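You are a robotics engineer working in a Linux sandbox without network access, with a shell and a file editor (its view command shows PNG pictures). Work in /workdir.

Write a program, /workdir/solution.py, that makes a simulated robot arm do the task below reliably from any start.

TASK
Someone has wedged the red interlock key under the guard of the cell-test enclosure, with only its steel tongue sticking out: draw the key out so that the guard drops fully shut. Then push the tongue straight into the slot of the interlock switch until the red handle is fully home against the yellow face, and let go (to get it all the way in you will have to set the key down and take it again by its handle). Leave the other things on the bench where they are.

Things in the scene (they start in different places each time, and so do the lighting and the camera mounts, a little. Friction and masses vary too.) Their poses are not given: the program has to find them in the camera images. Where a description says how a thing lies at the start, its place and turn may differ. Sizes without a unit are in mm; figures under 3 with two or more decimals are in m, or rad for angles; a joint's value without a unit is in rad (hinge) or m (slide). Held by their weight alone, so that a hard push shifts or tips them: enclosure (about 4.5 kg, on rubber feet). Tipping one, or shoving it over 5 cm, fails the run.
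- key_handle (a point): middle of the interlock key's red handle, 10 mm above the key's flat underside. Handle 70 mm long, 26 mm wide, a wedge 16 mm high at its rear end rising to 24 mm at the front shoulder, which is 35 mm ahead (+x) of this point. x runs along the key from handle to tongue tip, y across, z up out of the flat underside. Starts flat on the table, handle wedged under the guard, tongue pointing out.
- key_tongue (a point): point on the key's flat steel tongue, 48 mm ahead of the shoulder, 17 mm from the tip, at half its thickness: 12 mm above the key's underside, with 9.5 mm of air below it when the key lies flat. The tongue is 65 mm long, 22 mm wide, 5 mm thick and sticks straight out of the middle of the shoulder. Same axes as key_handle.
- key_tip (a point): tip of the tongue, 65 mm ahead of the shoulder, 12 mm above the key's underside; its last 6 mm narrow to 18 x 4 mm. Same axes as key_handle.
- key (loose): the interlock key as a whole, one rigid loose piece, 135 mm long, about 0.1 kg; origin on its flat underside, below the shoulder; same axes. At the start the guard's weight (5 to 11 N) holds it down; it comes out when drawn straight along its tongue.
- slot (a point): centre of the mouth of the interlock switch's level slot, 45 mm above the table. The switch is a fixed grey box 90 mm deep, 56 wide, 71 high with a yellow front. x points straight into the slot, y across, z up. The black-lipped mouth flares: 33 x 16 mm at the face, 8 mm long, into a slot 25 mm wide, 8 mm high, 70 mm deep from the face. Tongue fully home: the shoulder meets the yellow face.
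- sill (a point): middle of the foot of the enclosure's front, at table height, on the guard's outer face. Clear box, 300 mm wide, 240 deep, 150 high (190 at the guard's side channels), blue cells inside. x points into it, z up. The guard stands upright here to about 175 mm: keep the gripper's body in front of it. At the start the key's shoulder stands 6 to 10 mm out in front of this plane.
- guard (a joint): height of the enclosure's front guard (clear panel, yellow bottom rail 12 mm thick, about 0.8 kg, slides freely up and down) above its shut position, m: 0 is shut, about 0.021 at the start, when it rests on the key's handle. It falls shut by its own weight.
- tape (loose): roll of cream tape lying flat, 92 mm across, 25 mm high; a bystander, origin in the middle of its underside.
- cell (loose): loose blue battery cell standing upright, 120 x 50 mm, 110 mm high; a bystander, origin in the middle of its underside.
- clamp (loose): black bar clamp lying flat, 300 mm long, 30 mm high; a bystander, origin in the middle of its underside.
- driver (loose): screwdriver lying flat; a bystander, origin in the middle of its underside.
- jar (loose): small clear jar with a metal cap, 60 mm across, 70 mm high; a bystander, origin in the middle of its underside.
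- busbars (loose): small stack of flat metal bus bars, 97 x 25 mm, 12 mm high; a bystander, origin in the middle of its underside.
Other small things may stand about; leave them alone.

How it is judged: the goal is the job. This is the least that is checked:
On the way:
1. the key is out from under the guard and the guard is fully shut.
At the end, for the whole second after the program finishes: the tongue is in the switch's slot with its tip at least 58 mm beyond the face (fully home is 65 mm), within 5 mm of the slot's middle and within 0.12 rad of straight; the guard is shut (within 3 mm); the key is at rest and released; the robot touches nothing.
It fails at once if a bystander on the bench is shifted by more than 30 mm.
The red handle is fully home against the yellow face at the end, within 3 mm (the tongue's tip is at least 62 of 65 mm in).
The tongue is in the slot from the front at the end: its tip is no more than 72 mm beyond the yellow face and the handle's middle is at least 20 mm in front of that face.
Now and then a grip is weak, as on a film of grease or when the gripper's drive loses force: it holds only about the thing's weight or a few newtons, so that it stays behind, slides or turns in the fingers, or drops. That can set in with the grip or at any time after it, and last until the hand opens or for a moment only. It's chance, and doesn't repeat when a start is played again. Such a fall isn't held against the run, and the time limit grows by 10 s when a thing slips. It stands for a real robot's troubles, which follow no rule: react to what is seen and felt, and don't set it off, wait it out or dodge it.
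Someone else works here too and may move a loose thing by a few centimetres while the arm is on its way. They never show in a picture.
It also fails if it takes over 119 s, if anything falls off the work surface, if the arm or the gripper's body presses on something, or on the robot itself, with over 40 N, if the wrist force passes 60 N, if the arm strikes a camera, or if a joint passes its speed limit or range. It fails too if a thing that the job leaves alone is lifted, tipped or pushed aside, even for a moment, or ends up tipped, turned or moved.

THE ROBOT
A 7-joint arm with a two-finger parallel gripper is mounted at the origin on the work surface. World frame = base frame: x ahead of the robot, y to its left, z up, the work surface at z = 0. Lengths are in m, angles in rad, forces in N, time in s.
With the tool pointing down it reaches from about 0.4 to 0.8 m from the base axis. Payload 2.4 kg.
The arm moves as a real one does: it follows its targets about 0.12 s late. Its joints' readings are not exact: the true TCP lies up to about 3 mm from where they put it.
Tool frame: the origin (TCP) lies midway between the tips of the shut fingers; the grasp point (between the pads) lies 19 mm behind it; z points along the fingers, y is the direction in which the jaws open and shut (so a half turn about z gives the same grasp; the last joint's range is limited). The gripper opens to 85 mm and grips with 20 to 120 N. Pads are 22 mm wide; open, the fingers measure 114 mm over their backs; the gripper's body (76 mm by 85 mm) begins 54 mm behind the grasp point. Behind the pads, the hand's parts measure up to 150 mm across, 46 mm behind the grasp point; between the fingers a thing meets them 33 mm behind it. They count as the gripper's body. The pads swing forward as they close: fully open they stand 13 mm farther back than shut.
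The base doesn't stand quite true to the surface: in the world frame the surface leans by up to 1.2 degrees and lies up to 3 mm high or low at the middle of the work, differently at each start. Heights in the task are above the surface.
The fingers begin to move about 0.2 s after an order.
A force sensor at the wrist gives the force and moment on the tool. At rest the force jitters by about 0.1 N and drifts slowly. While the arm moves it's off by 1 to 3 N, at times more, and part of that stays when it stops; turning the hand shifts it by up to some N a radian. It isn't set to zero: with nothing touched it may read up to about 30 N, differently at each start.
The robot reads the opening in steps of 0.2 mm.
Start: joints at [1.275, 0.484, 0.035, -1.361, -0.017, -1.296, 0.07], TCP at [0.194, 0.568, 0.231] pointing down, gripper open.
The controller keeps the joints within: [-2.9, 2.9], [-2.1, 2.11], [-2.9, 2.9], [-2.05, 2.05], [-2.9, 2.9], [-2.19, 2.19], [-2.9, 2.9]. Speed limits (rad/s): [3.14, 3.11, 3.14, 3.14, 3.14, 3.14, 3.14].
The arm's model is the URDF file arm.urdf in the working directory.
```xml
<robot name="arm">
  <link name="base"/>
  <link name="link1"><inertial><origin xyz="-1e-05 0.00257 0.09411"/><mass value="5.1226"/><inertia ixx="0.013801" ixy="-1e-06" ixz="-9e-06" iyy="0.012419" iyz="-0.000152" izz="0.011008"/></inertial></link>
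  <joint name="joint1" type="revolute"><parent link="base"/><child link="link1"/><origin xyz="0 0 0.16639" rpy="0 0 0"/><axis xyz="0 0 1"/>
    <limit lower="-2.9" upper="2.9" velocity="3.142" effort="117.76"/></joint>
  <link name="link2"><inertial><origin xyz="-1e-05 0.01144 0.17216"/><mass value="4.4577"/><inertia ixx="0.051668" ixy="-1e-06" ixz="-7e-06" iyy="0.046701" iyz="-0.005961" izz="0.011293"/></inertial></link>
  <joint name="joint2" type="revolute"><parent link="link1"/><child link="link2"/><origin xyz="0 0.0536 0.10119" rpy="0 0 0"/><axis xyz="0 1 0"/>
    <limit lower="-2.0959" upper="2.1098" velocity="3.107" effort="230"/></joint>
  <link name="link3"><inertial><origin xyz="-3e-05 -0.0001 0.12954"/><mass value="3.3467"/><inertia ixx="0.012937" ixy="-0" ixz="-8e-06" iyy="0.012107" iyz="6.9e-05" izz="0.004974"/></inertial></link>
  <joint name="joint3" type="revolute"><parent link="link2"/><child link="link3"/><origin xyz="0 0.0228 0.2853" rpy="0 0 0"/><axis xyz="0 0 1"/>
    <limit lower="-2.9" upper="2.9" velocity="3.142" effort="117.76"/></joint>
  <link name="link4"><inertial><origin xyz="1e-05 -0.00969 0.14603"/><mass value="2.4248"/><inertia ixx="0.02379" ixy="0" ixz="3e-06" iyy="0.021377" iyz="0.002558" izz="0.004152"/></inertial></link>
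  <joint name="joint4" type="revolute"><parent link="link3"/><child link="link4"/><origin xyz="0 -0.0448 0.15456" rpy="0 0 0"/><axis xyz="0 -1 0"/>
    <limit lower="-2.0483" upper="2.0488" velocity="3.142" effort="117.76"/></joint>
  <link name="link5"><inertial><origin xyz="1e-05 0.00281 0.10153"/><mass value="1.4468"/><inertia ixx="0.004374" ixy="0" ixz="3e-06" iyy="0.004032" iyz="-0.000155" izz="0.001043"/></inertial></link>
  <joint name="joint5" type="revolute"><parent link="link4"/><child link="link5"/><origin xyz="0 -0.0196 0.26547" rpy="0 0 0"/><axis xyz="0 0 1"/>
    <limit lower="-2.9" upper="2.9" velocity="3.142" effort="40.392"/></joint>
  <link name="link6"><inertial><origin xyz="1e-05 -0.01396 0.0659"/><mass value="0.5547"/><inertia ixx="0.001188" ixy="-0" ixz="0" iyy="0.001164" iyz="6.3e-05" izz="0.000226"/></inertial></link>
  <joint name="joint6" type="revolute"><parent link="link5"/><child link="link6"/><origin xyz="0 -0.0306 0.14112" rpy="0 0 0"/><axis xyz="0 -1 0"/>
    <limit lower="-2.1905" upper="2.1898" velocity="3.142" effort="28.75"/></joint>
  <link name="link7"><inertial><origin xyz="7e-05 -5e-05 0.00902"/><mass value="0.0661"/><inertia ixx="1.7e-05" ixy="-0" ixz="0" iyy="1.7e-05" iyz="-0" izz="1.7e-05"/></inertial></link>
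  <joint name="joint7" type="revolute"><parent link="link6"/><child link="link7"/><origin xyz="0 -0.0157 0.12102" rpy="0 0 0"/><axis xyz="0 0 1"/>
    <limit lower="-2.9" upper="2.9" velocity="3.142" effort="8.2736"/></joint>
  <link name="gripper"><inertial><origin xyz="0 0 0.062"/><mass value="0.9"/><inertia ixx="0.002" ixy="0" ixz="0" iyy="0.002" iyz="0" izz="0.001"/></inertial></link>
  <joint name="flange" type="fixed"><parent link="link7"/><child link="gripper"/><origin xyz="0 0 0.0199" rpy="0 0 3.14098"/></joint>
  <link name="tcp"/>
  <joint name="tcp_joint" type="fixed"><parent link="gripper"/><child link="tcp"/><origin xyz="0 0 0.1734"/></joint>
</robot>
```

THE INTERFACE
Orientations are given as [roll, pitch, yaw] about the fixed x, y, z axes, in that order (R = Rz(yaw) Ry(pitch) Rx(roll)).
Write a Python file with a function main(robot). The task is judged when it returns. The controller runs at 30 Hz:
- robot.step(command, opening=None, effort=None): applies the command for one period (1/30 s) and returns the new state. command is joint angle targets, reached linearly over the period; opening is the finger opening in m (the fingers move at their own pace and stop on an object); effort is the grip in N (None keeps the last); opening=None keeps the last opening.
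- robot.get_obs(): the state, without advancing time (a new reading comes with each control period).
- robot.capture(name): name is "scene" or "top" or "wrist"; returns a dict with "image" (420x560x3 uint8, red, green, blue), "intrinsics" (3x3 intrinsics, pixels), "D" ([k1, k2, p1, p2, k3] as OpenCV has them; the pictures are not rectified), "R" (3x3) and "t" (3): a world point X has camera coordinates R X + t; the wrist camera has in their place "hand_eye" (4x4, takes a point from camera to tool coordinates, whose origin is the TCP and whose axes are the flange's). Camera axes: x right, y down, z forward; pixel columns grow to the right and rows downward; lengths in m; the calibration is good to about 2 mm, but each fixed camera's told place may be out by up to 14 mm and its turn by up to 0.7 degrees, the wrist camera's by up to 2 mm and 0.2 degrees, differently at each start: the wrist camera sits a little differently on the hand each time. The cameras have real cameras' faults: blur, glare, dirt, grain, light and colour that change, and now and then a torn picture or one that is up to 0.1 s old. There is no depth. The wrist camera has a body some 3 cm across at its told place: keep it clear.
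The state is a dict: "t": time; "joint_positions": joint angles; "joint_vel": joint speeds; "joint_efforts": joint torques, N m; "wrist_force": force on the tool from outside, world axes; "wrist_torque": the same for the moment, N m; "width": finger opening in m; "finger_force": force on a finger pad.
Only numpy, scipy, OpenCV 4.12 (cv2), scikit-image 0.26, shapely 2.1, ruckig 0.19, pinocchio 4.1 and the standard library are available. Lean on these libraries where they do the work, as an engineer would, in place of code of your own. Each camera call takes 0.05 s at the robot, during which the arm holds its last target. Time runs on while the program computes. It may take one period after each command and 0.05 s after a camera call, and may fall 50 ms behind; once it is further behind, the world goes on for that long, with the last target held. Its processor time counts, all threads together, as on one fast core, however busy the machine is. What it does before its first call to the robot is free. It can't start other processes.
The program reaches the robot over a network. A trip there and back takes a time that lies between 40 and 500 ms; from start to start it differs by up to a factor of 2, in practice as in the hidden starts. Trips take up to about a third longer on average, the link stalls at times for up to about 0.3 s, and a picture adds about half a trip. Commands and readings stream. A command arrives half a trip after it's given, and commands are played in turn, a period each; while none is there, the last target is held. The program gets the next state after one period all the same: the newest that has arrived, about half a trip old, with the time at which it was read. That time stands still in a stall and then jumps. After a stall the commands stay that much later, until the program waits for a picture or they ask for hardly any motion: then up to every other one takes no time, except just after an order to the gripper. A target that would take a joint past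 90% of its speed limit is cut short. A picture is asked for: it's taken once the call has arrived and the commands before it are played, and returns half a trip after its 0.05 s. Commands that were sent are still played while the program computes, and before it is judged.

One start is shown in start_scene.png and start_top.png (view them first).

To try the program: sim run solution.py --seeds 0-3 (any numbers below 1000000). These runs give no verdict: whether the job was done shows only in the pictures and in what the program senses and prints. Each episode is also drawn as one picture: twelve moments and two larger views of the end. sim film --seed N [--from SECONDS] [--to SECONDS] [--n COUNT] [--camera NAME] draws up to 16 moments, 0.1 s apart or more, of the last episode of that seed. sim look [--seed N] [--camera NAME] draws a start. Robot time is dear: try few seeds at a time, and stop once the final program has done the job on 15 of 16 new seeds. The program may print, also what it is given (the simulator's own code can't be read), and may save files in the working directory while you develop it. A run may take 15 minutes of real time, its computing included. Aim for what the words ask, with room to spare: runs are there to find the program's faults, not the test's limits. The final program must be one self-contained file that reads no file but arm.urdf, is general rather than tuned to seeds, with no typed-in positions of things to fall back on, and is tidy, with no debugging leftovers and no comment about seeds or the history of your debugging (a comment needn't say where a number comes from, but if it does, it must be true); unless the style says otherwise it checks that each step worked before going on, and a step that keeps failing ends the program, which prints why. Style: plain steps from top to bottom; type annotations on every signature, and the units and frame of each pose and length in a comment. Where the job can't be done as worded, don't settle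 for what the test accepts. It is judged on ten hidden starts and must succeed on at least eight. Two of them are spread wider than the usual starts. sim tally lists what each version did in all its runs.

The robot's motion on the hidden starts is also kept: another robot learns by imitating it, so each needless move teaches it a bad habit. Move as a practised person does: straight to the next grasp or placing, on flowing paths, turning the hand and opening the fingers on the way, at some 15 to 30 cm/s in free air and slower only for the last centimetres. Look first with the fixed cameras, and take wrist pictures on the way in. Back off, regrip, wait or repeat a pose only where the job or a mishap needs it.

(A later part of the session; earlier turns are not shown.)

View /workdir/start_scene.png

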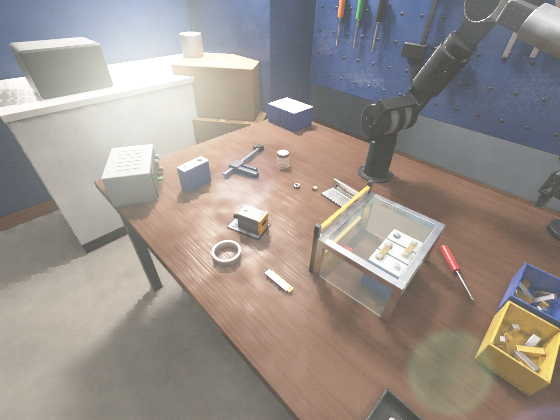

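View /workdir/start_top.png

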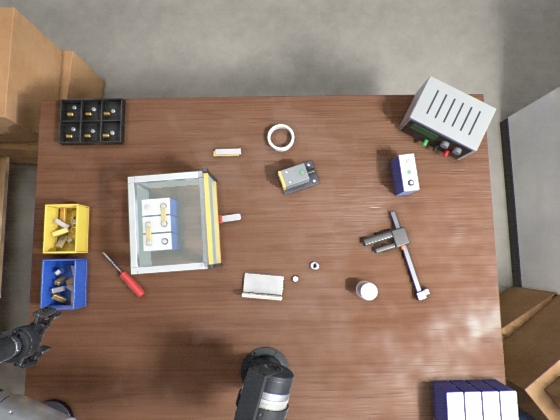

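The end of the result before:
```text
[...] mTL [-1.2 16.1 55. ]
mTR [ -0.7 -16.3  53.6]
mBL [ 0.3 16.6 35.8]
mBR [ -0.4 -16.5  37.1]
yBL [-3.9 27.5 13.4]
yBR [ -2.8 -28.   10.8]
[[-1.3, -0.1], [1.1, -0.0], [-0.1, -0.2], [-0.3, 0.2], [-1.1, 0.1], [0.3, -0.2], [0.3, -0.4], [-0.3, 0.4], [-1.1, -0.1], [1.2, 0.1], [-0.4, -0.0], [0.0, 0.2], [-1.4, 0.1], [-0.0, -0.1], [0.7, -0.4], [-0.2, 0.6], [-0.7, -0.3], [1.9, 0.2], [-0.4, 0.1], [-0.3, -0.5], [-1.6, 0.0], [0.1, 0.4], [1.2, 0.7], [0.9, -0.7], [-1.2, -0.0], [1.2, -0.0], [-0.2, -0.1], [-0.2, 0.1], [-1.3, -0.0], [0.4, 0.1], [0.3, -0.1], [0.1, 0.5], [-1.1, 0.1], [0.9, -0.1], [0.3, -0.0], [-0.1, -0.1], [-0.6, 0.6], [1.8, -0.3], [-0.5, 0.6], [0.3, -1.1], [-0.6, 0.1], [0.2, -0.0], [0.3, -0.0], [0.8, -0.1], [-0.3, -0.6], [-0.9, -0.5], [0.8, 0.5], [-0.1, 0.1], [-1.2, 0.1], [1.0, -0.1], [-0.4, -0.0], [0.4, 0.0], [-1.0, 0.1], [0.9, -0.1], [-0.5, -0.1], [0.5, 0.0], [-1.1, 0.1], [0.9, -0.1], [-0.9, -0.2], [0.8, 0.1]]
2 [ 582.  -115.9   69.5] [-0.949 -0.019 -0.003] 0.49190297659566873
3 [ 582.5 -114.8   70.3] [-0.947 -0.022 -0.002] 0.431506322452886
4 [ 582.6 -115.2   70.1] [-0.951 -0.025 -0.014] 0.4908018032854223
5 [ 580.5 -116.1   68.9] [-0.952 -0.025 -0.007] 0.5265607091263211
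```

```bash
cd /workdir; cat > vis.py <<'E'
from __future__ import annotations
from dataclasses import dataclass
import cv2, numpy as np
from scipy.spatial.transform import Rotation
Array = np.ndarray
BRIGHT, STEEL, RED, YELLOW, NOT_RED = range(5)
TINTS = np.array([[.3, .4, .3], [-.5, .2, .8], [1., -.8, -.2], [.4, .6, -1.], [-1., .6, .4]], np.float32)

def frame(p, yaw=0.0):
    T=np.eye(4); T[:3,:3]=Rotation.from_euler('z',yaw).as_matrix(); T[:3,3]=p; return T
def apply(T,P): return P@T[:3,:3].T+T[:3,3]

class View:
    def __init__(s,shot,cam):
        s.K=np.array(shot['intrinsics']); s.D=np.array(shot['D']); s.cam=cam; s.inv=np.linalg.inv(cam)
        s.img=cv2.medianBlur(shot['image'],3).astype(np.float32)
    def project(s,P):
        c=apply(s.inv,P); z=np.maximum(c[...,2],1e-3); x,y=c[...,0]/z,c[...,1]/z
        k1,k2,p1,p2,k3=s.D; r=np.minimum(x*x+y*y,2.); g=1+r*(k1+r*(k2+r*k3))
        return np.stack([s.K[0,0]*(x*g+2*p1*x*y+p2*(r+2*x*x))+s.K[0,2], s.K[1,1]*(y*g+p1*(r+2*y*y)+2*p2*x*y)+s.K[1,2]],-1)

def line(a,b,tint,w=1.): return (np.array(a)/1000,np.array(b)/1000,tint,w)
def rect(x0,x1,h,z,tint,w=1.):
    c=[(x0,-h,z),(x1,-h,z),(x1,h,z),(x0,h,z)]
    return [line(c[i],c[(i+1)%4],tint,w) for i in range(4)]
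def ring(x,y,z,r,tint,w=1.):
    c=[(x+r*np.cos(a),y+r*np.sin(a),z) for a in np.arange(9)*np.pi/4]
    return [line(c[i],c[i+1],tint,w) for i in range(8)]
# the tint is stronger on the left of a->b
def search(view,model,base,half,yaws,cell,step,top=3):
    pad=int(max(np.abs(np.r_[a[:2],b[:2]]).max() for a,b,_,_ in model)*1.2/cell)+3
    nx,ny=(int(h/cell) for h in half)
    gx,gy=np.meshgrid(np.arange(-nx-pad,nx+pad+1)*cell,np.arange(-ny-pad,ny+pad+1)*cell)
    fields={}; planes={}
    for a,b,t,w in model:
        z=round((a[2]+b[2])/2,3)
        if z not in planes:
            uv=view.project(apply(base,np.dstack([gx,gy,np.full_like(gx,z)]))).astype(np.float32)
            planes[z]=cv2.GaussianBlur(cv2.remap(view.img,uv,None,cv2.INTER_LINEAR,borderMode=cv2.BORDER_REPLICATE),(0,0),.8)
        if (z,t) not in fields:
            c=planes[z]@TINTS[t]; dx,dy=cv2.Sobel(c,-1,1,0),cv2.Sobel(c,-1,0,1); m=cv2.magnitude(dx,dy)
            m=np.sqrt(m*m+(3*np.median(m[::4,::4])+8)**2); fields[z,t]=dx/m,dy/m
    best=np.full((2*ny+1,2*nx+1),-1,np.float32); arg=np.zeros_like(best)
    for yaw in yaws:
        R=frame((0,0,0),yaw)[:2,:2]; acc=np.zeros_like(best); tot=0
        for a,b,t,w in model:
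            dx,dy=fields[round((a[2]+b[2])/2,3),t]; A,B=R@a[:2],R@b[:2]; L=np.linalg.norm(B-A); n=max(1,round(L/step))
            f=cv2.addWeighted(dx,-(B-A)[1]/n*w,dy,(B-A)[0]/n*w,0); tot+=L*w
            for i,j in np.rint((A+np.outer((np.arange(n)+.5)/n,B-A))/cell).astype(int)+pad:
                acc+=f[j:j+2*ny+1,i:i+2*nx+1]
        acc/=tot; arg[acc>best]=yaw; best=np.maximum(best,acc)
    res=[]
    for k in range(top):
        j,i=np.unravel_index(best.argmax(),best.shape)
        res.append((float(best[j,i]),base@frame(((i-nx)*cell,(j-ny)*cell,0),arg[j,i])))
        cv2.circle(best,(int(i),int(j)),int(.04/cell),-1,-1)
    return res
TONGUE=[line((0,-11,14.5),(62,-11,14.5),STEEL),line((62,11,14.5),(0,11,14.5),STEEL),line((65,-10,14.5),(65,10,14.5),STEEL,2),line((0,11,14.5),(0,-11,14.5),NOT_RED,3)]
WEDGED=TONGUE+[line((-8,-20,33),(-8,-70,33),YELLOW,-.5),line((-8,70,33),(-8,20,33),YELLOW,-.5),line((-8,-70,175),(-8,70,175),YELLOW,.3),line((-20,70,175),(-20,-70,175),YELLOW,.3)]
SWITCH=rect(0,8,28,71,YELLOW,1.5)+rect(0,90,28,71,BRIGHT,.7)+rect(-4,124,42.5,5,NOT_RED,.5)+rect(-4,124,42.5,5,BRIGHT,-.3)+ring(72.5,0,71,6.5,NOT_RED,1.5)
def draw(im,view,model,T,s=1,col=(0,255,0)):
    for a,b,_,_ in model:
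        u=(view.project(apply(T,np.array([a,b])))+.5)*s-.5; cv2.line(im,tuple((u[0]*16).astype(int)),tuple((u[1]*16).astype(int)),col,1,cv2.LINE_AA,4)
E
cat > t_top.py <<'E'
from vis import *
import pickle,glob,time
cv2.setNumThreads(1)
o,d=pickle.load(open(glob.glob('data/p1*')[0],'rb'));c=d['top'][0]
E=np.eye(4);E[:3,:3]=c['R'];E[:3,3]=c['t'];ims=[]
for s in range(48):
    im=cv2.imread(f'looks/top_{s}.png');v=View(dict(c,image=im[...,::-1].copy()),np.linalg.inv(E));t=time.time()
    big=cv2.resize(im,None,fx=2,fy=2);txt=''
    for m in WEDGED,SWITCH:
        r=search(v,m,frame((.58,0,0)),(.3,.5),np.arange(48)*np.pi/24,.003,.01); draw(big,v,m,r[0][1],2)
        T=r[0][1];txt+=f' | {r[0][0]:.2f} {r[1][0]:.2f} {T[:2,3].round(3)} {np.degrees(np.arctan2(T[1,0],T[0,0])):.0f}'
    print(s,txt,round(time.time()-t,2));ims.append(big[200:580,260:820])
cv2.imwrite('m.png',np.vstack([np.hstack(ims[j:j+3]) for j in range(0,12,3)]))
E
python t_top.py
```

View /workdir/m.png

```text
0  | 1.26 0.82 [0.484 0.297] -105 | 0.82 0.62 [ 0.607 -0.279] -15 1.25
1  | 1.02 0.92 [0.649 0.132] -82 | 0.96 0.58 [ 0.568 -0.09 ] -52 1.36
2  | 1.22 0.76 [0.547 0.153] -105 | 1.00 0.64 [ 0.496 -0.27 ] -45 1.2
3  | 1.32 0.82 [0.55  0.216] -90 | 1.15 0.66 [ 0.451 -0.129] -52 1.22
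4  | 1.33 0.89 [0.538 0.099] -105 | 1.06 0.62 [ 0.667 -0.078] -52 1.19
5  | 1.29 0.80 [0.658 0.207] -98 | 0.92 0.61 [ 0.535 -0.282] -45 1.16
6  | 1.29 0.83 [0.481 0.261] -98 | 0.97 0.58 [ 0.421 -0.156] -75 1.18
7  | 1.32 0.88 [0.538 0.201] -98 | 1.11 0.62 [ 0.526 -0.195] -60 1.16
8  | 1.32 0.86 [0.553 0.228] -82 | 1.16 0.63 [ 0.52  -0.201] -67 1.15
9  | 0.92 0.73 [0.484 0.195] -82 | 0.58 0.50 [ 0.511 -0.246] -67 1.16
10  | 1.30 0.83 [0.628 0.159] -98 | 0.93 0.62 [ 0.574 -0.123] -37 1.2
11  | 1.06 0.78 [0.559 0.225] -105 | 0.96 0.61 [ 0.439 -0.3  ] -30 1.16
12  | 1.33 0.85 [0.604 0.225] -98 | 0.92 0.66 [ 0.676 -0.156] -75 1.14
13  | 1.26 0.76 [0.442 0.234] -98 | 0.92 0.58 [ 0.676 -0.189] -67 1.24
14  | 1.33 0.82 [0.664 0.135] -82 | 0.97 0.64 [ 0.619 -0.126] -37 1.24
15  | 1.33 0.82 [0.559 0.072] -105 | 0.99 0.70 [ 0.586 -0.072] -37 1.17
16  | 1.18 0.82 [0.475 0.273] -98 | 1.05 0.65 [ 0.487 -0.099] -67 1.19
17  | 1.30 0.82 [0.484 0.114] -98 | 1.13 0.65 [ 0.505 -0.183] -75 1.22
18  | 0.94 0.85 [ 0.616 -0.375] -105 | 0.71 0.64 [ 0.445 -0.168] -22 1.14
19  | 1.34 0.97 [0.4   0.309] -98 | 0.99 0.68 [ 0.637 -0.159] -45 1.2
20  | 1.31 0.82 [0.592 0.231] -90 | 0.99 0.64 [ 0.481 -0.039] -60 1.21
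21  | 1.28 0.83 [0.511 0.201] -98 | 1.09 0.67 [ 0.493 -0.189] -15 1.28
22  | 1.31 0.90 [0.637 0.189] -90 | 1.10 0.65 [ 0.499 -0.153] -45 1.18
23  | 1.33 0.82 [0.508 0.108] -105 | 0.99 0.67 [ 0.547 -0.207] -75 1.18
24  | 1.29 0.86 [0.538 0.096] -90 | 1.12 0.67 [ 0.637 -0.264] -15 1.23
25  | 1.28 0.82 [0.661 0.114] -90 | 0.92 0.57 [ 0.577 -0.249] -52 1.23
26  | 1.30 0.82 [0.523 0.231] -82 | 1.14 0.73 [ 0.457 -0.159] -15 1.21
27  | 1.34 0.85 [0.481 0.084] -98 | 1.06 0.72 [ 0.637 -0.132] -22 1.22
28  | 1.31 0.98 [0.499 0.279] -105 | 1.10 0.67 [ 0.676 -0.132] -22 1.2
29  | 1.33 0.88 [0.652 0.18 ] -98 | 0.97 0.59 [ 0.61  -0.288] -15 1.19
30  | 1.31 0.84 [0.442 0.105] -90 | 1.16 0.73 [ 0.487 -0.123] -15 1.18
31  | 1.21 0.80 [0.532 0.291] -98 | 0.92 0.54 [ 0.448 -0.207] -30 1.2
32  | 1.28 0.75 [0.601 0.15 ] -90 | 1.10 0.67 [ 0.514 -0.204] -37 1.21
33  | 1.34 0.91 [0.595 0.216] -98 | 0.79 0.59 [ 0.64  -0.318] -67 1.24
34  | 1.33 0.84 [0.529 0.123] -90 | 1.02 0.70 [ 0.655 -0.162] -30 1.26
35  | 1.25 0.86 [0.637 0.105] -82 | 0.92 0.76 [ 0.58  -0.114] -8 1.19
36  | 1.23 0.83 [0.556 0.126] -98 | 1.01 0.65 [ 0.577 -0.237] -37 1.21
37  | 1.13 0.81 [0.463 0.144] -82 | 0.82 0.54 [ 0.643 -0.162] -60 1.19
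38  | 1.33 0.80 [0.691 0.051] -90 | 1.08 0.67 [ 0.457 -0.309] -30 1.16
39  | 1.35 0.93 [0.439 0.315] -98 | 0.97 0.62 [ 0.538 -0.102] -60 1.17
40  | 1.30 0.83 [0.457 0.147] -98 | 0.99 0.64 [ 0.571 -0.219] -30 1.17
41  | 1.34 0.90 [0.661 0.303] -82 | 0.92 0.66 [ 0.685 -0.198] -60 1.2
42  | 1.32 0.84 [0.646 0.165] -90 | 1.00 0.67 [ 0.595 -0.285] -37 1.13
43  | 1.29 0.88 [0.712 0.12 ] -82 | 1.13 0.64 [ 0.523 -0.165] -60 1.16
44  | 1.28 0.85 [0.448 0.285] -82 | 1.23 0.67 [ 0.568 -0.123] -15 1.21
45  | 1.22 0.88 [0.49 0.06] -82 | 0.84 0.56 [ 0.616 -0.153] -30 1.21
46  | 1.29 0.83 [0.655 0.276] -90 | 0.96 0.65 [ 0.577 -0.174] -30 1.16
47  | 1.32 0.86 [0.523 0.084] -98 | 1.18 0.70 [ 0.628 -0.201] -37 1.19
```

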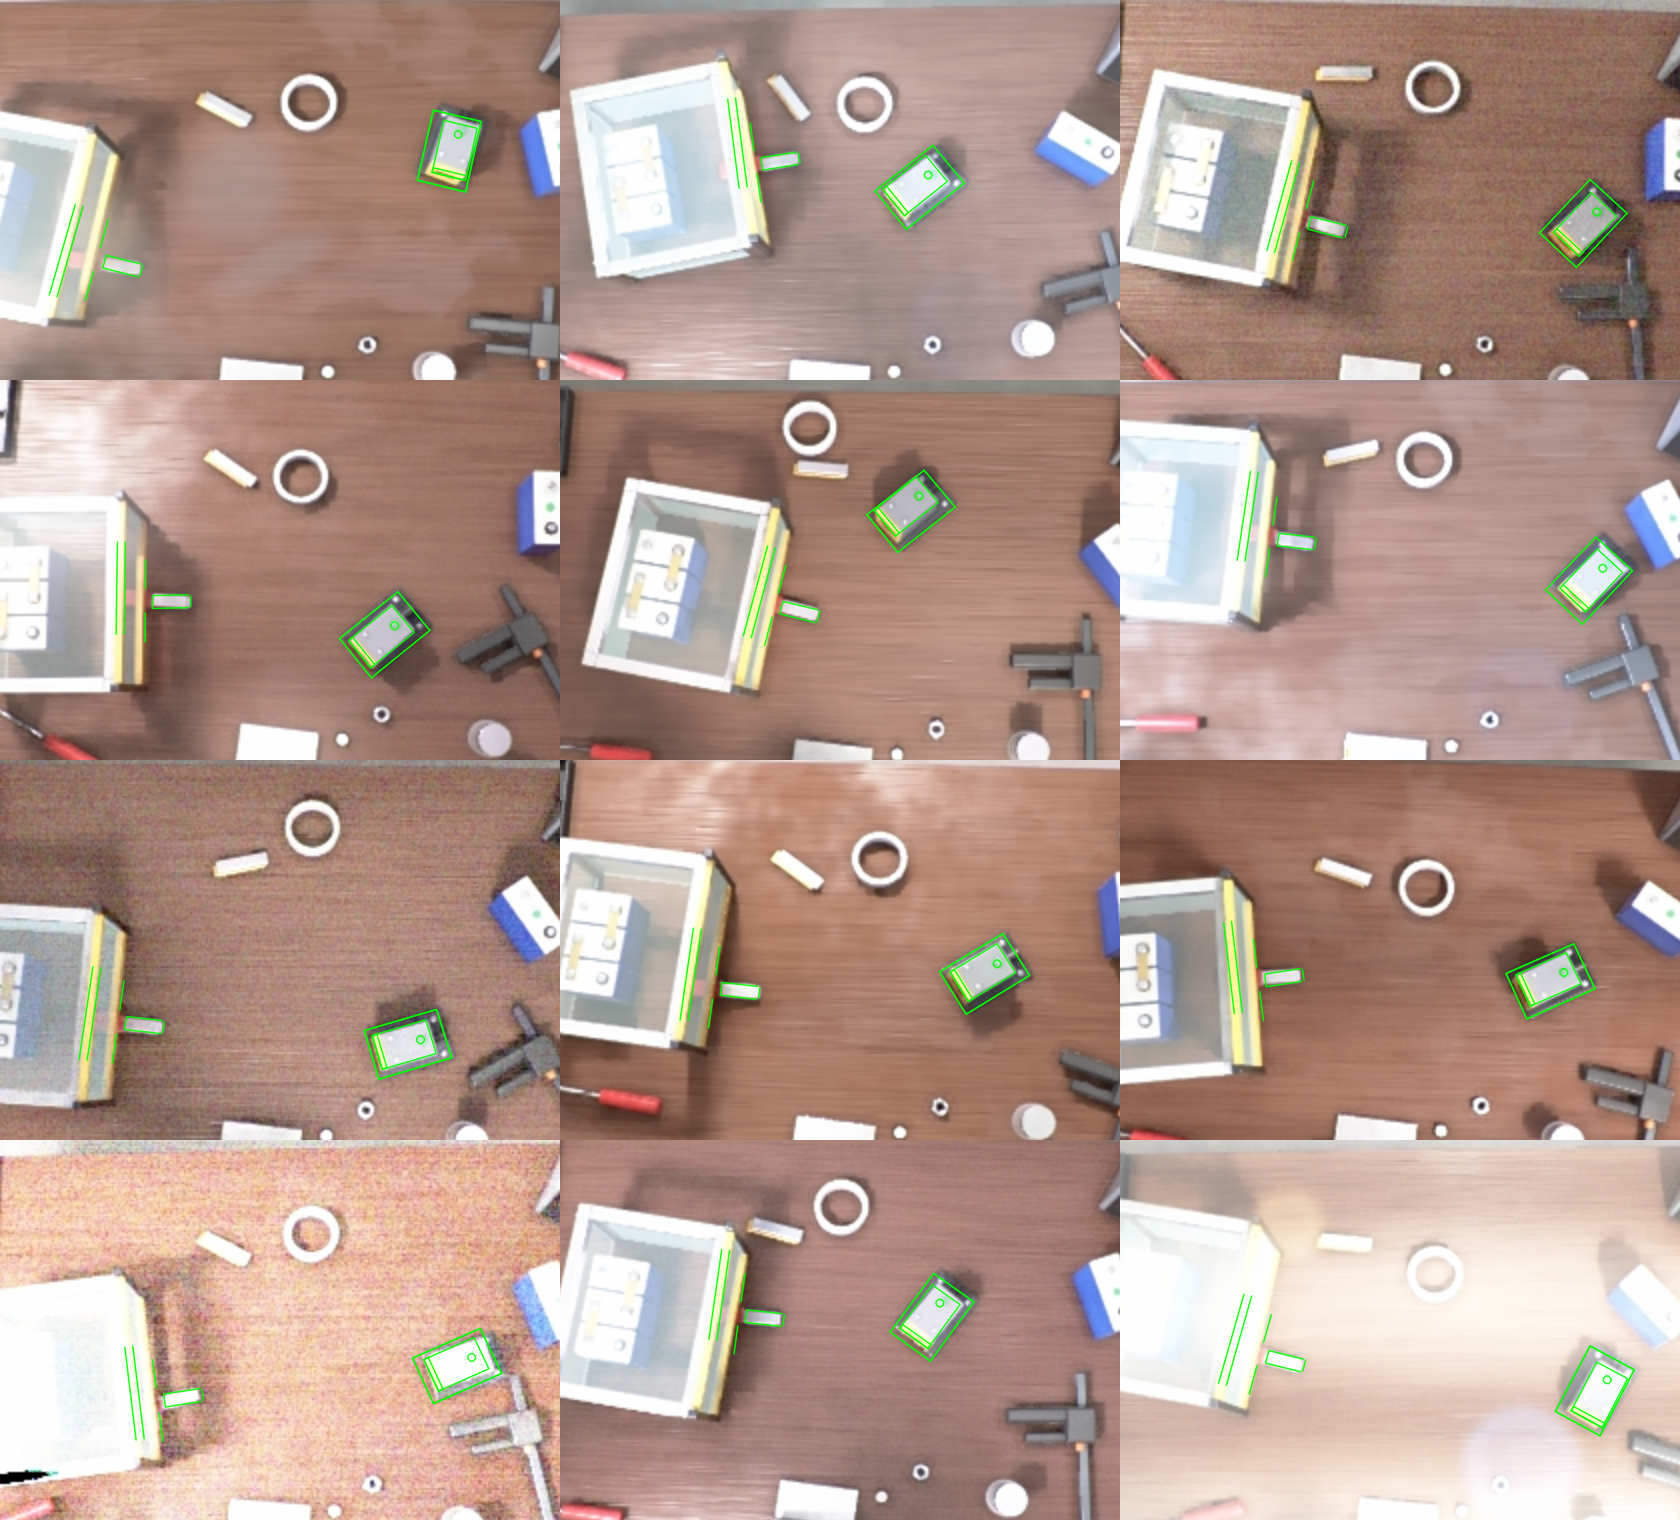

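```bash
cd /workdir; cat > solution.py <<'E'
"""Draw the interlock key from under the guard, take it by its handle and push it home in the switch.

Lengths are in m and angles in rad, except in the edge models, which are written in mm.
A pose is a 4x4 matrix, in the world frame unless its comment names another.
A hand pose is [x, y, z, yaw] of the TCP in the world frame with the fingers pointing straight down;
yaw is the heading of the tool's x axis, the side that carries the camera.
Key frame: origin on the underside below the shoulder, x towards the tip, z up.
Switch frame: origin on the table below the slot's mouth, x into the slot, z up.
"""
from __future__ import annotations

from dataclasses import dataclass
from typing import Any, Callable, NamedTuple

import cv2
import numpy as np
import pinocchio as pin
from scipy.optimize import least_squares
from scipy.spatial.transform import Rotation

Array = np.ndarray
cv2.setNumThreads(1)


class Failure(Exception):
    """A step that cannot be made to work."""


# ---------------------------------------------------------------- poses

def frame(position: Any, yaw: float = 0.0) -> Array:
    """Level pose at a position (m) with a heading (rad)."""
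    pose = np.eye(4)
    pose[:2, :2] = [[np.cos(yaw), -np.sin(yaw)], [np.sin(yaw), np.cos(yaw)]]
    pose[:3, 3] = position
    return pose


def apply(pose: Array, points: Any) -> Array:
    """Points (m) given in a pose's own frame, in its parent frame."""
    return np.asarray(points) @ pose[:3, :3].T + pose[:3, 3]


def heading(pose: Array) -> float:
    """Heading (rad) of a pose's x axis."""
    return float(np.arctan2(pose[1, 0], pose[0, 0]))


def hand_at(pose: Array, x: float, z: float) -> Array:
    """Hand pose in line with a thing, with the TCP x (m) ahead of and z (m) above its origin."""
    return np.r_[apply(frame(pose[:3, 3], heading(pose)), (x, 0, z)), heading(pose)]


def hand_frame(hand: Array) -> Array:
    """Level pose at the TCP of a hand pose, with x towards the camera and z up."""
    return frame(hand[:3], hand[3])


# ---------------------------------------------------------------- edge models

# Weights on red, green and blue: an edge is a step in one of these tints.
BRIGHT, STEEL, RED, YELLOW, NOT_RED, DARK = range(6)
TINTS = np.array([[0.3, 0.4, 0.3], [-0.5, 0.2, 0.8], [1.0, -0.8, -0.2],
                  [0.4, 0.6, -1.0], [-1.0, 0.6, 0.4], [-0.3, -0.4, -0.3]], np.float32)


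class Edge(NamedTuple):
    """Straight edge from a to b (m, the thing's frame); seen from above, the tint is stronger on its left."""
    a: Array
    b: Array
    tint: int
    weight: float


def outline(corners: list[tuple[float, float, float]], tint: int, weight: float = 1.0) -> list[Edge]:
    """Edges joining corners (mm, the thing's frame) in turn."""
    points = np.array(corners, float) / 1000
    return [Edge(a, b, tint, weight) for a, b in zip(points, points[1:])]


def rectangle(x0: float, x1: float, half_width: float, z: float, tint: int, weight: float = 1.0) -> list[Edge]:
    """Level rectangle (mm, the thing's frame) that has the tint inside."""
    y = half_width
    return outline([(x0, -y, z), (x1, -y, z), (x1, y, z), (x0, y, z), (x0, -y, z)], tint, weight)


def disc(x: float, y: float, z: float, radius: float, tint: int, weight: float = 1.0) -> list[Edge]:
    """Level disc (mm, the thing's frame) that has the tint inside."""
    turns = np.linspace(0, 2 * np.pi, 9)
    return outline([(x + 1.05 * radius * np.cos(t), y + 1.05 * radius * np.sin(t), z) for t in turns], tint, weight)


TONGUE = (outline([(0, -11, 14.5), (59, -11, 14.5)], STEEL) + outline([(59, 11, 14.5), (0, 11, 14.5)], STEEL)
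          + outline([(65, -9, 14), (65, 9, 14)], STEEL, 2) + outline([(0, -11, 14.5), (0, 11, 14.5)], RED, 3))
KEY = TONGUE + outline([(0, 13, 24), (-70, 13, 16), (-70, -13, 16), (0, -13, 24)], RED)
SWITCH_FRONT = (rectangle(0, 8, 28, 71, YELLOW, 1.5)
                + outline([(8, -28, 71), (60, -28, 71)], BRIGHT, 0.5) + outline([(60, 28, 71), (8, 28, 71)], BRIGHT, 0.5)
                + disc(25, 18, 72.5, 3.5, BRIGHT) + disc(25, -18, 72.5, 3.5, BRIGHT))
SWITCH = (rectangle(0, 8, 28, 71, YELLOW, 1.5) + rectangle(0, 90, 28, 71, BRIGHT, 0.7)
          + rectangle(-4, 124, 42.5, 5, NOT_RED, 0.5) + rectangle(-4, 124, 42.5, 5, DARK, 0.3)
          + disc(72.5, 0, 71, 6, NOT_RED, 1.5))
WEDGED_KEY = (TONGUE + outline([(0, -11, 14.5), (65, -11, 14.5), (65, 11, 14.5), (0, 11, 14.5)], BRIGHT, 0.7)
              + outline([(-8, -80, 33), (-8, 80, 33)], BRIGHT, 0.3) + outline([(-8, -80, 33), (-8, 80, 33)], YELLOW, 0.2)
              + outline([(-20, 80, 175), (-20, -80, 175)], YELLOW, 0.2)
              + outline([(-248, 80, 150), (-248, -80, 150)], STEEL, 0.4))


# ---------------------------------------------------------------- vision

class Match(NamedTuple):
    """Where a model lies in a picture, and how well its edges agree with the picture (0 to 1)."""
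    score: float
    pose: Array


class View:
    """A picture together with the pose of the camera that took it."""

    def __init__(self, shot: dict[str, Any], camera: Array) -> None:
        self.lens = np.array(shot["intrinsics"])
        self.distortion = np.array(shot["D"])
        self.to_camera = np.linalg.inv(camera)
        self.image = cv2.medianBlur(np.ascontiguousarray(shot["image"]), 3).astype(np.float32)

    def project(self, points: Array) -> Array:
        """Pixels of world points (m), for an array of any shape."""
        seen = apply(self.to_camera, points)
        x, y = (seen[..., i] / np.maximum(seen[..., 2], 1e-3) for i in (0, 1))
        k1, k2, p1, p2, k3 = self.distortion
        r2 = np.minimum(x * x + y * y, 2.0)
        radial = 1 + r2 * (k1 + r2 * (k2 + r2 * k3))
        u = x * radial + 2 * p1 * x * y + p2 * (r2 + 2 * x * x)
        v = y * radial + 2 * p2 * x * y + p1 * (r2 + 2 * y * y)
        return np.stack([u, v], -1) * self.lens.diagonal()[:2] + self.lens[:2, 2]

    def search(self, model: list[Edge], centre: Array, reach: tuple[float, float], turns: Array,
               cell: float, count: int = 1) -> list[Match]:
        """Best places of a model within reach (m, along x and y) of a pose, on a grid of cell (m) and turns (rad)."""
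        margin = int(max(np.hypot(*p[:2]) for e in model for p in (e.a, e.b)) / cell) + 2
        nx, ny = (int(r / cell) for r in reach)
        x, y = np.meshgrid(np.arange(-nx - margin, nx + margin + 1) * cell, np.arange(-ny - margin, ny + margin + 1) * cell)
        levels = [round((e.a[2] + e.b[2]) / 2, 3) for e in model]

        # Straighten the picture onto each level of the model and take each tint's softly normalised gradient.
        maps, gradients = {}, {}
        for z in set(levels):
            pixels = self.project(apply(centre, np.dstack([x, y, np.full_like(x, z)]))).astype(np.float32)
            flat = cv2.remap(self.image, pixels, None, cv2.INTER_LINEAR, borderMode=cv2.BORDER_REPLICATE)
            maps[z] = cv2.GaussianBlur(flat, (0, 0), 0.8)
        for z, tint in set(zip(levels, (e.tint for e in model))):
            shade = maps[z] @ TINTS[tint]
            dx, dy = cv2.Sobel(shade, -1, 1, 0), cv2.Sobel(shade, -1, 0, 1)
            size = cv2.magnitude(dx, dy)
            size = np.hypot(size, 3 * np.median(size[::4, ::4]) + 8)
            gradients[z, tint] = dx / size, dy / size

        # Sum the gradient across the model's edges, for every place and turn.
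        scores = np.zeros((len(turns), 2 * ny + 1, 2 * nx + 1), np.float32)
        for score, turn in zip(scores, turns):
            turned = frame((0, 0, 0), turn)
            for edge, z in zip(model, levels):
                a, b = apply(turned, (edge.a, edge.b))[:, :2]
                steps = max(1, round(np.linalg.norm(b - a) / (3 * cell)))
                along = (b - a) / steps * edge.weight
                dx, dy = gradients[z, edge.tint]
                across = cv2.addWeighted(dx, -along[1], dy, along[0], 0)
                for i, j in np.rint((a + np.outer((np.arange(steps) + 0.5) / steps, b - a)) / cell).astype(int) + margin:
                    score += across[j:j + 2 * ny + 1, i:i + 2 * nx + 1]
        best = scores.max(0) / sum(e.weight * np.linalg.norm(e.b - e.a) for e in model)

        matches = []
        for _ in range(count):
            j, i = np.unravel_index(best.argmax(), best.shape)
            place = frame(((i - nx) * cell, (j - ny) * cell, 0), turns[scores[:, j, i].argmax()])
            matches.append(Match(float(best[j, i]), centre @ place))
            cv2.circle(best, (int(i), int(j)), 6, -1, -1)
        return matches

    def fit(self, model: list[Edge], guess: Array, spread: tuple[float, ...]) -> Match:
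        """Fit a model to the picture's edges; spread is the doubt in the guess: x, y, z (m), roll, pitch, yaw (rad)."""
        rows = []
        for edge in model:
            length = np.linalg.norm(edge.b - edge.a)
            steps = max(1, round(length / 0.002))
            along = (edge.b - edge.a) / length
            rows += [np.r_[edge.a + along * length * (k + 0.5) / steps, along, TINTS[edge.tint], edge.weight] for k in range(steps)]
        points, along, tints, weights = np.split(np.array(rows), [3, 6, 9], axis=1)
        weights = weights[:, 0]
        light = cv2.GaussianBlur(255 * (self.image / 255) ** 2, (0, 0), 0.8)

        def moved(change: Array) -> Array:
            step = np.eye(4)
            step[:3, 3] = change[:3] * spread[:3]
            step[:3, :3] = Rotation.from_rotvec(change[3:6] * spread[3:]).as_matrix()
            return guess @ step

        change = np.zeros(7)  # the pose's change in units of its spread, then how far bright areas bleed (pixels)
        for window in (7, 4, 3):
            pose = moved(change)
            pixels = self.project(apply(pose, points))
            tangent = self.project(apply(pose, points + 1e-3 * along)) - pixels
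            normal = tangent[:, ::-1] * (1, -1) / np.linalg.norm(tangent, axis=1, keepdims=True)

            # Find the steepest rise of the tint across each edge point.
            offsets = np.arange(-window - 2, window + 2.1, 0.5)
            lines = (pixels[:, None] + normal[:, None] * offsets[:, None]).astype(np.float32)
            colours = cv2.remap(light, lines, None, cv2.INTER_LINEAR, borderMode=cv2.BORDER_REPLICATE)
            shades = np.einsum("nkc,nc->nk", colours, tints)
            rises = shades[:, 6:] - shades[:, :-6]
            offsets = offsets[3:-3]
            peak = (rises * np.exp(-0.5 * (offsets / window) ** 2))[:, 1:-1].argmax(1) + 1
            index = np.arange(len(peak))
            left, top, right = (rises[index, peak + k] for k in (-1, 0, 1))
            shift = np.clip((right - left) / np.maximum(2 * (2 * top - left - right), 1e-6), -1, 1)
            found = pixels + normal * (offsets[peak] + 0.5 * shift)[:, None]
            brightness = colours.mean(2)
            inner, outer = brightness[index, peak + 6], brightness[index, peak]
            bleed = (inner - outer) / (inner + outer + 1)
            in_view = np.all((found > 3) & (found < np.array(self.image.shape[1::-1]) - 4), axis=1)
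            trust = in_view * np.clip(top / (0.15 * (inner + outer) / 2 + 1), 0, 1)

            def misses(change: Array) -> Array:
                return np.sum((self.project(apply(moved(change), points)) - found) * normal, 1) - change[6] * bleed

            def residuals(change: Array) -> Array:
                miss = misses(change)
                return np.r_[trust * np.sqrt(weights * np.log1p((miss / 0.7) ** 2)) * np.sign(miss), 1.5 * change]

            change = least_squares(residuals, change, max_nfev=12).x
        agreed = (trust > 0.4) & (np.abs(misses(change)) < 1.5)
        return Match(float(weights @ agreed / weights.sum()), moved(change))

    def locate(self, model: list[Edge], guess: Array, reach: float, turn: float, height: float) -> Match:
        """Pose of a level thing that lies within reach (m), turn (rad) and height (m) of a guess."""
        turns = np.linspace(-turn, turn, 2 * int(turn / 0.07) + 3)
        rough = self.search(model, guess, (reach, reach), turns, 0.0015)[0].pose
        return self.fit(model, rough, (0.01, 0.01, height, 0.003, 0.003, 0.1))

    def survey(self, model: list[Edge]) -> Match:
        """Pose of a thing anywhere on the table within the arm's reach."""
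        rough = self.search(model, frame((0.58, 0, 0)), (0.28, 0.5), np.linspace(-np.pi, np.pi, 24, endpoint=False), 0.005, 4)
        fine = [self.search(model, m.pose, (0.015, 0.015), np.linspace(-0.2, 0.2, 9), 0.0025)[0] for m in rough]
        return max(fine, key=lambda m: m.score)
E
cat > dbg.py <<'E'
import cv2,numpy as np
from solution import *
def draw(im,view,model,T,s=1,col=(0,255,0)):
    for a,b,_,_ in model:
        u=np.clip((view.project(apply(T,np.array([a,b])))+.5)*s-.5,-5000,5000); cv2.line(im,tuple((u[0]*16).astype(int)),tuple((u[1]*16).astype(int)),col,1,cv2.LINE_AA,4)
def sh(T): return f'{(T[:3,3]*1000).round(1)} {Rotation.from_matrix(T[:3,:3]).as_euler("ZYX").round(3)}'
def grid(ims,n,f='m.png'):
    ims=list(ims)+[ims[0]*0]*(-len(ims)%n); cv2.imwrite(f,np.vstack([np.hstack(ims[j:j+n]) for j in range(0,len(ims),n)]))
E
cat > t_top.py <<'E'
from dbg import *
import pickle,glob,time
o,d=pickle.load(open(glob.glob('data/p1*')[0],'rb'));c=d['top'][0]
E=np.eye(4);E[:3,:3]=c['R'];E[:3,3]=c['t']
for s in range(48):
    im=cv2.imread(f'looks/top_{s}.png');v=View(dict(c,image=im[...,::-1].copy()),np.linalg.inv(E));t=time.time();txt=''
    ms=[v.survey(m) for m in (WEDGED_KEY,SWITCH)];t=time.time()-t
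    for m,r in zip((WEDGED_KEY,SWITCH),ms):
        rough = v.search(m, frame((0.58, 0, 0)), (0.28, 0.5), np.linspace(-np.pi, np.pi, 24, endpoint=False), 0.005, 6)
        fine = [v.search(m, k.pose, (0.015, 0.015), np.linspace(-0.2, 0.2, 9), 0.0025)[0] for k in rough]
        oth=max(f.score for f in fine if np.linalg.norm(f.pose[:2,3]-r.pose[:2,3])>.02)
        txt+=f' | {r.score:.2f} {oth:.2f} rank {np.argmax([f.score for f in fine])} {r.pose[:2,3].round(3)} {np.degrees(heading(r.pose)):.0f}'
    print(s,txt,round(t,2))
E
cat > t_w.py <<'E'
from dbg import *
import pickle,time,lib0
out,log=pickle.load(open('data/w1.pkl','rb'));ims=[]
for i,m,g in [(0,TONGUE,frame((.6435,.13,0),-1.37)),(1,TONGUE,frame((.6435,.13,0),-1.37))]+[(i,SWITCH_FRONT,frame((.567,-.105,0),-.88)) for i in (2,4,5,7)]:
    c,o,q=out[i];v=View(c,lib0.fk(o['joint_positions'])@c['hand_eye']);t=time.time();r=v.locate(m,g,.04,.25,.01);print(i,round(r.score,2),sh(r.pose),round(time.time()-t,2))
    im=c['image'][...,::-1].copy();draw(im,v,m,r.pose);ims.append(im)
grid(ims,3)
E
python t_top.py; python t_w.py
```

View /workdir/m.png

```text
0  | 0.80 0.61 rank 0 [0.483 0.301] -102 | 0.53 0.41 rank 0 [ 0.61  -0.276] -24 1.03
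1  | 0.84 0.66 rank 0 [0.647 0.131] -81 | 0.68 0.42 rank 0 [ 0.564 -0.091] -54 1.01
2  | 0.81 0.53 rank 0 [0.548 0.156] -102 | 0.70 0.45 rank 0 [ 0.497 -0.268] -48 1.02
3  | 0.83 0.62 rank 0 [0.552 0.218] -93 | 0.81 0.47 rank 0 [ 0.449 -0.131] -51 0.94
4  | 0.86 0.62 rank 0 [0.54 0.1 ] -102 | 0.74 0.41 rank 0 [ 0.665 -0.078] -51 0.83
5  | 0.84 0.63 rank 0 [0.657 0.21 ] -96 | 0.63 0.45 rank 0 [ 0.535 -0.281] -48 0.95
6  | 0.88 0.59 rank 0 [0.478 0.262] -96 | 0.66 0.38 rank 0 [ 0.421 -0.157] -75 0.88
7  | 0.81 0.62 rank 0 [0.539 0.201] -99 | 0.75 0.43 rank 0 [ 0.528 -0.196] -60 0.98
8  | 0.80 0.63 rank 0 [0.555 0.235] -84 | 0.81 0.42 rank 0 [ 0.521 -0.2  ] -66 0.93
9  | 0.72 0.57 rank 0 [0.483 0.198] -81 | 0.41 0.33 rank 0 [ 0.514 -0.245] -72 0.99
10  | 0.85 0.62 rank 0 [0.629 0.163] -99 | 0.64 0.40 rank 0 [ 0.575 -0.122] -39 0.85
11  | 0.74 0.61 rank 0 [0.556 0.228] -102 | 0.62 0.41 rank 0 [ 0.44 -0.3 ] -33 0.97
12  | 0.83 0.61 rank 0 [0.608 0.226] -99 | 0.65 0.43 rank 0 [ 0.673 -0.156] -72 0.84
13  | 0.80 0.61 rank 0 [0.442 0.235] -96 | 0.64 0.37 rank 0 [ 0.676 -0.189] -66 0.95
14  | 0.84 0.63 rank 0 [0.665 0.136] -84 | 0.66 0.43 rank 0 [ 0.618 -0.127] -36 0.82
15  | 0.85 0.61 rank 0 [0.559 0.073] -102 | 0.69 0.44 rank 0 [ 0.586 -0.074] -39 0.9
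16  | 0.89 0.60 rank 0 [0.475 0.272] -93 | 0.75 0.43 rank 0 [ 0.484 -0.102] -66 0.84
17  | 0.83 0.62 rank 0 [0.482 0.115] -93 | 0.83 0.46 rank 0 [ 0.503 -0.186] -72 0.93
18  | 0.70 0.61 rank 0 [0.481 0.086] -99 | 0.46 0.44 rank 0 [ 0.446 -0.173] -21 0.79
19  | 0.93 0.62 rank 0 [0.403 0.311] -102 | 0.71 0.45 rank 0 [ 0.64  -0.155] -51 0.94
20  | 0.85 0.63 rank 0 [0.59  0.232] -87 | 0.70 0.41 rank 0 [ 0.477 -0.042] -54 0.89
21  | 0.76 0.63 rank 0 [0.515 0.205] -99 | 0.77 0.48 rank 0 [ 0.492 -0.192] -12 0.94
22  | 0.81 0.64 rank 0 [0.635 0.19 ] -87 | 0.76 0.41 rank 0 [ 0.498 -0.153] -45 0.86
23  | 0.85 0.63 rank 0 [0.51  0.111] -102 | 0.70 0.43 rank 0 [ 0.545 -0.21 ] -75 0.93
24  | 0.83 0.65 rank 0 [0.54 0.1 ] -93 | 0.79 0.45 rank 0 [ 0.637 -0.266] -15 0.86
25  | 0.83 0.61 rank 0 [0.662 0.112] -93 | 0.64 0.40 rank 0 [ 0.575 -0.25 ] -54 0.97
26  | 0.86 0.62 rank 0 [0.525 0.232] -87 | 0.78 0.47 rank 0 [ 0.46 -0.16] -15 0.93
27  | 0.85 0.63 rank 0 [0.482 0.088] -96 | 0.72 0.43 rank 0 [ 0.636 -0.133] -24 0.95
28  | 0.89 0.64 rank 0 [0.498 0.281] -102 | 0.75 0.44 rank 0 [ 0.675 -0.13 ] -24 0.89
29  | 0.81 0.64 rank 0 [0.652 0.182] -96 | 0.66 0.39 rank 0 [ 0.61  -0.285] -15 0.97
30  | 0.84 0.62 rank 0 [0.442 0.11 ] -87 | 0.80 0.44 rank 0 [ 0.489 -0.122] -15 0.85
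31  | 0.80 0.59 rank 0 [0.53  0.298] -93 | 0.65 0.35 rank 0 [ 0.45  -0.205] -33 0.89
32  | 0.77 0.61 rank 0 [0.602 0.152] -93 | 0.79 0.43 rank 0 [ 0.515 -0.204] -36 0.84
33  | 0.77 0.61 rank 0 [0.597 0.218] -99 | 0.56 0.39 rank 0 [ 0.639 -0.319] -66 1.0
34  | 0.86 0.61 rank 0 [0.525 0.125] -87 | 0.71 0.47 rank 0 [ 0.654 -0.167] -30 0.84
35  | 0.79 0.66 rank 0 [0.632 0.106] -78 | 0.63 0.47 rank 0 [ 0.581 -0.11 ] -12 0.91
36  | 0.81 0.61 rank 0 [0.555 0.13 ] -93 | 0.71 0.44 rank 0 [ 0.574 -0.242] -33 0.83
37  | 0.80 0.60 rank 0 [0.465 0.145] -87 | 0.57 0.37 rank 0 [ 0.642 -0.162] -60 0.94
38  | 0.89 0.61 rank 0 [0.692 0.052] -90 | 0.75 0.38 rank 0 [ 0.457 -0.311] -30 0.86
39  | 0.87 0.61 rank 0 [0.437 0.318] -96 | 0.67 0.44 rank 0 [ 0.538 -0.101] -60 0.95
40  | 0.84 0.62 rank 0 [0.459 0.148] -102 | 0.69 0.41 rank 0 [ 0.576 -0.215] -36 0.9
41  | 0.87 0.61 rank 0 [0.662 0.31 ] -84 | 0.64 0.45 rank 0 [ 0.684 -0.2  ] -54 0.88
42  | 0.77 0.60 rank 0 [0.643 0.173] -87 | 0.68 0.44 rank 0 [ 0.595 -0.285] -36 0.81
43  | 0.77 0.64 rank 0 [0.712 0.122] -84 | 0.81 0.42 rank 0 [ 0.523 -0.166] -60 0.93
44  | 0.83 0.66 rank 0 [0.446 0.288] -81 | 0.86 0.46 rank 0 [ 0.569 -0.122] -15 0.83
45  | 0.83 0.62 rank 0 [0.492 0.06 ] -84 | 0.57 0.40 rank 0 [ 0.615 -0.153] -27 0.96
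46  | 0.90 0.56 rank 0 [0.65  0.278] -84 | 0.67 0.45 rank 0 [ 0.575 -0.181] -24 0.88
47  | 0.77 0.63 rank 0 [0.525 0.088] -99 | 0.82 0.46 rank 0 [ 0.628 -0.2  ] -39 0.95
0 0.94 [663.1 112.8   2.6] [-1.423  0.     0.   ] 0.18
1 0.97 [662.8 113.8  -2. ] [-1.422  0.    -0.   ] 0.14
2 1.0 [ 581.9 -115.6   -0.8] [-0.951 -0.    -0.   ] 0.13
4 0.99 [ 582.1 -114.5   -3.1] [-0.955 -0.    -0.   ] 0.14
5 1.0 [ 580.4 -115.9   -2.4] [-0.955  0.     0.   ] 0.12
7 0.88 [ 581.7 -115.7   -0.8] [-0.956 -0.    -0.   ] 0.15
```

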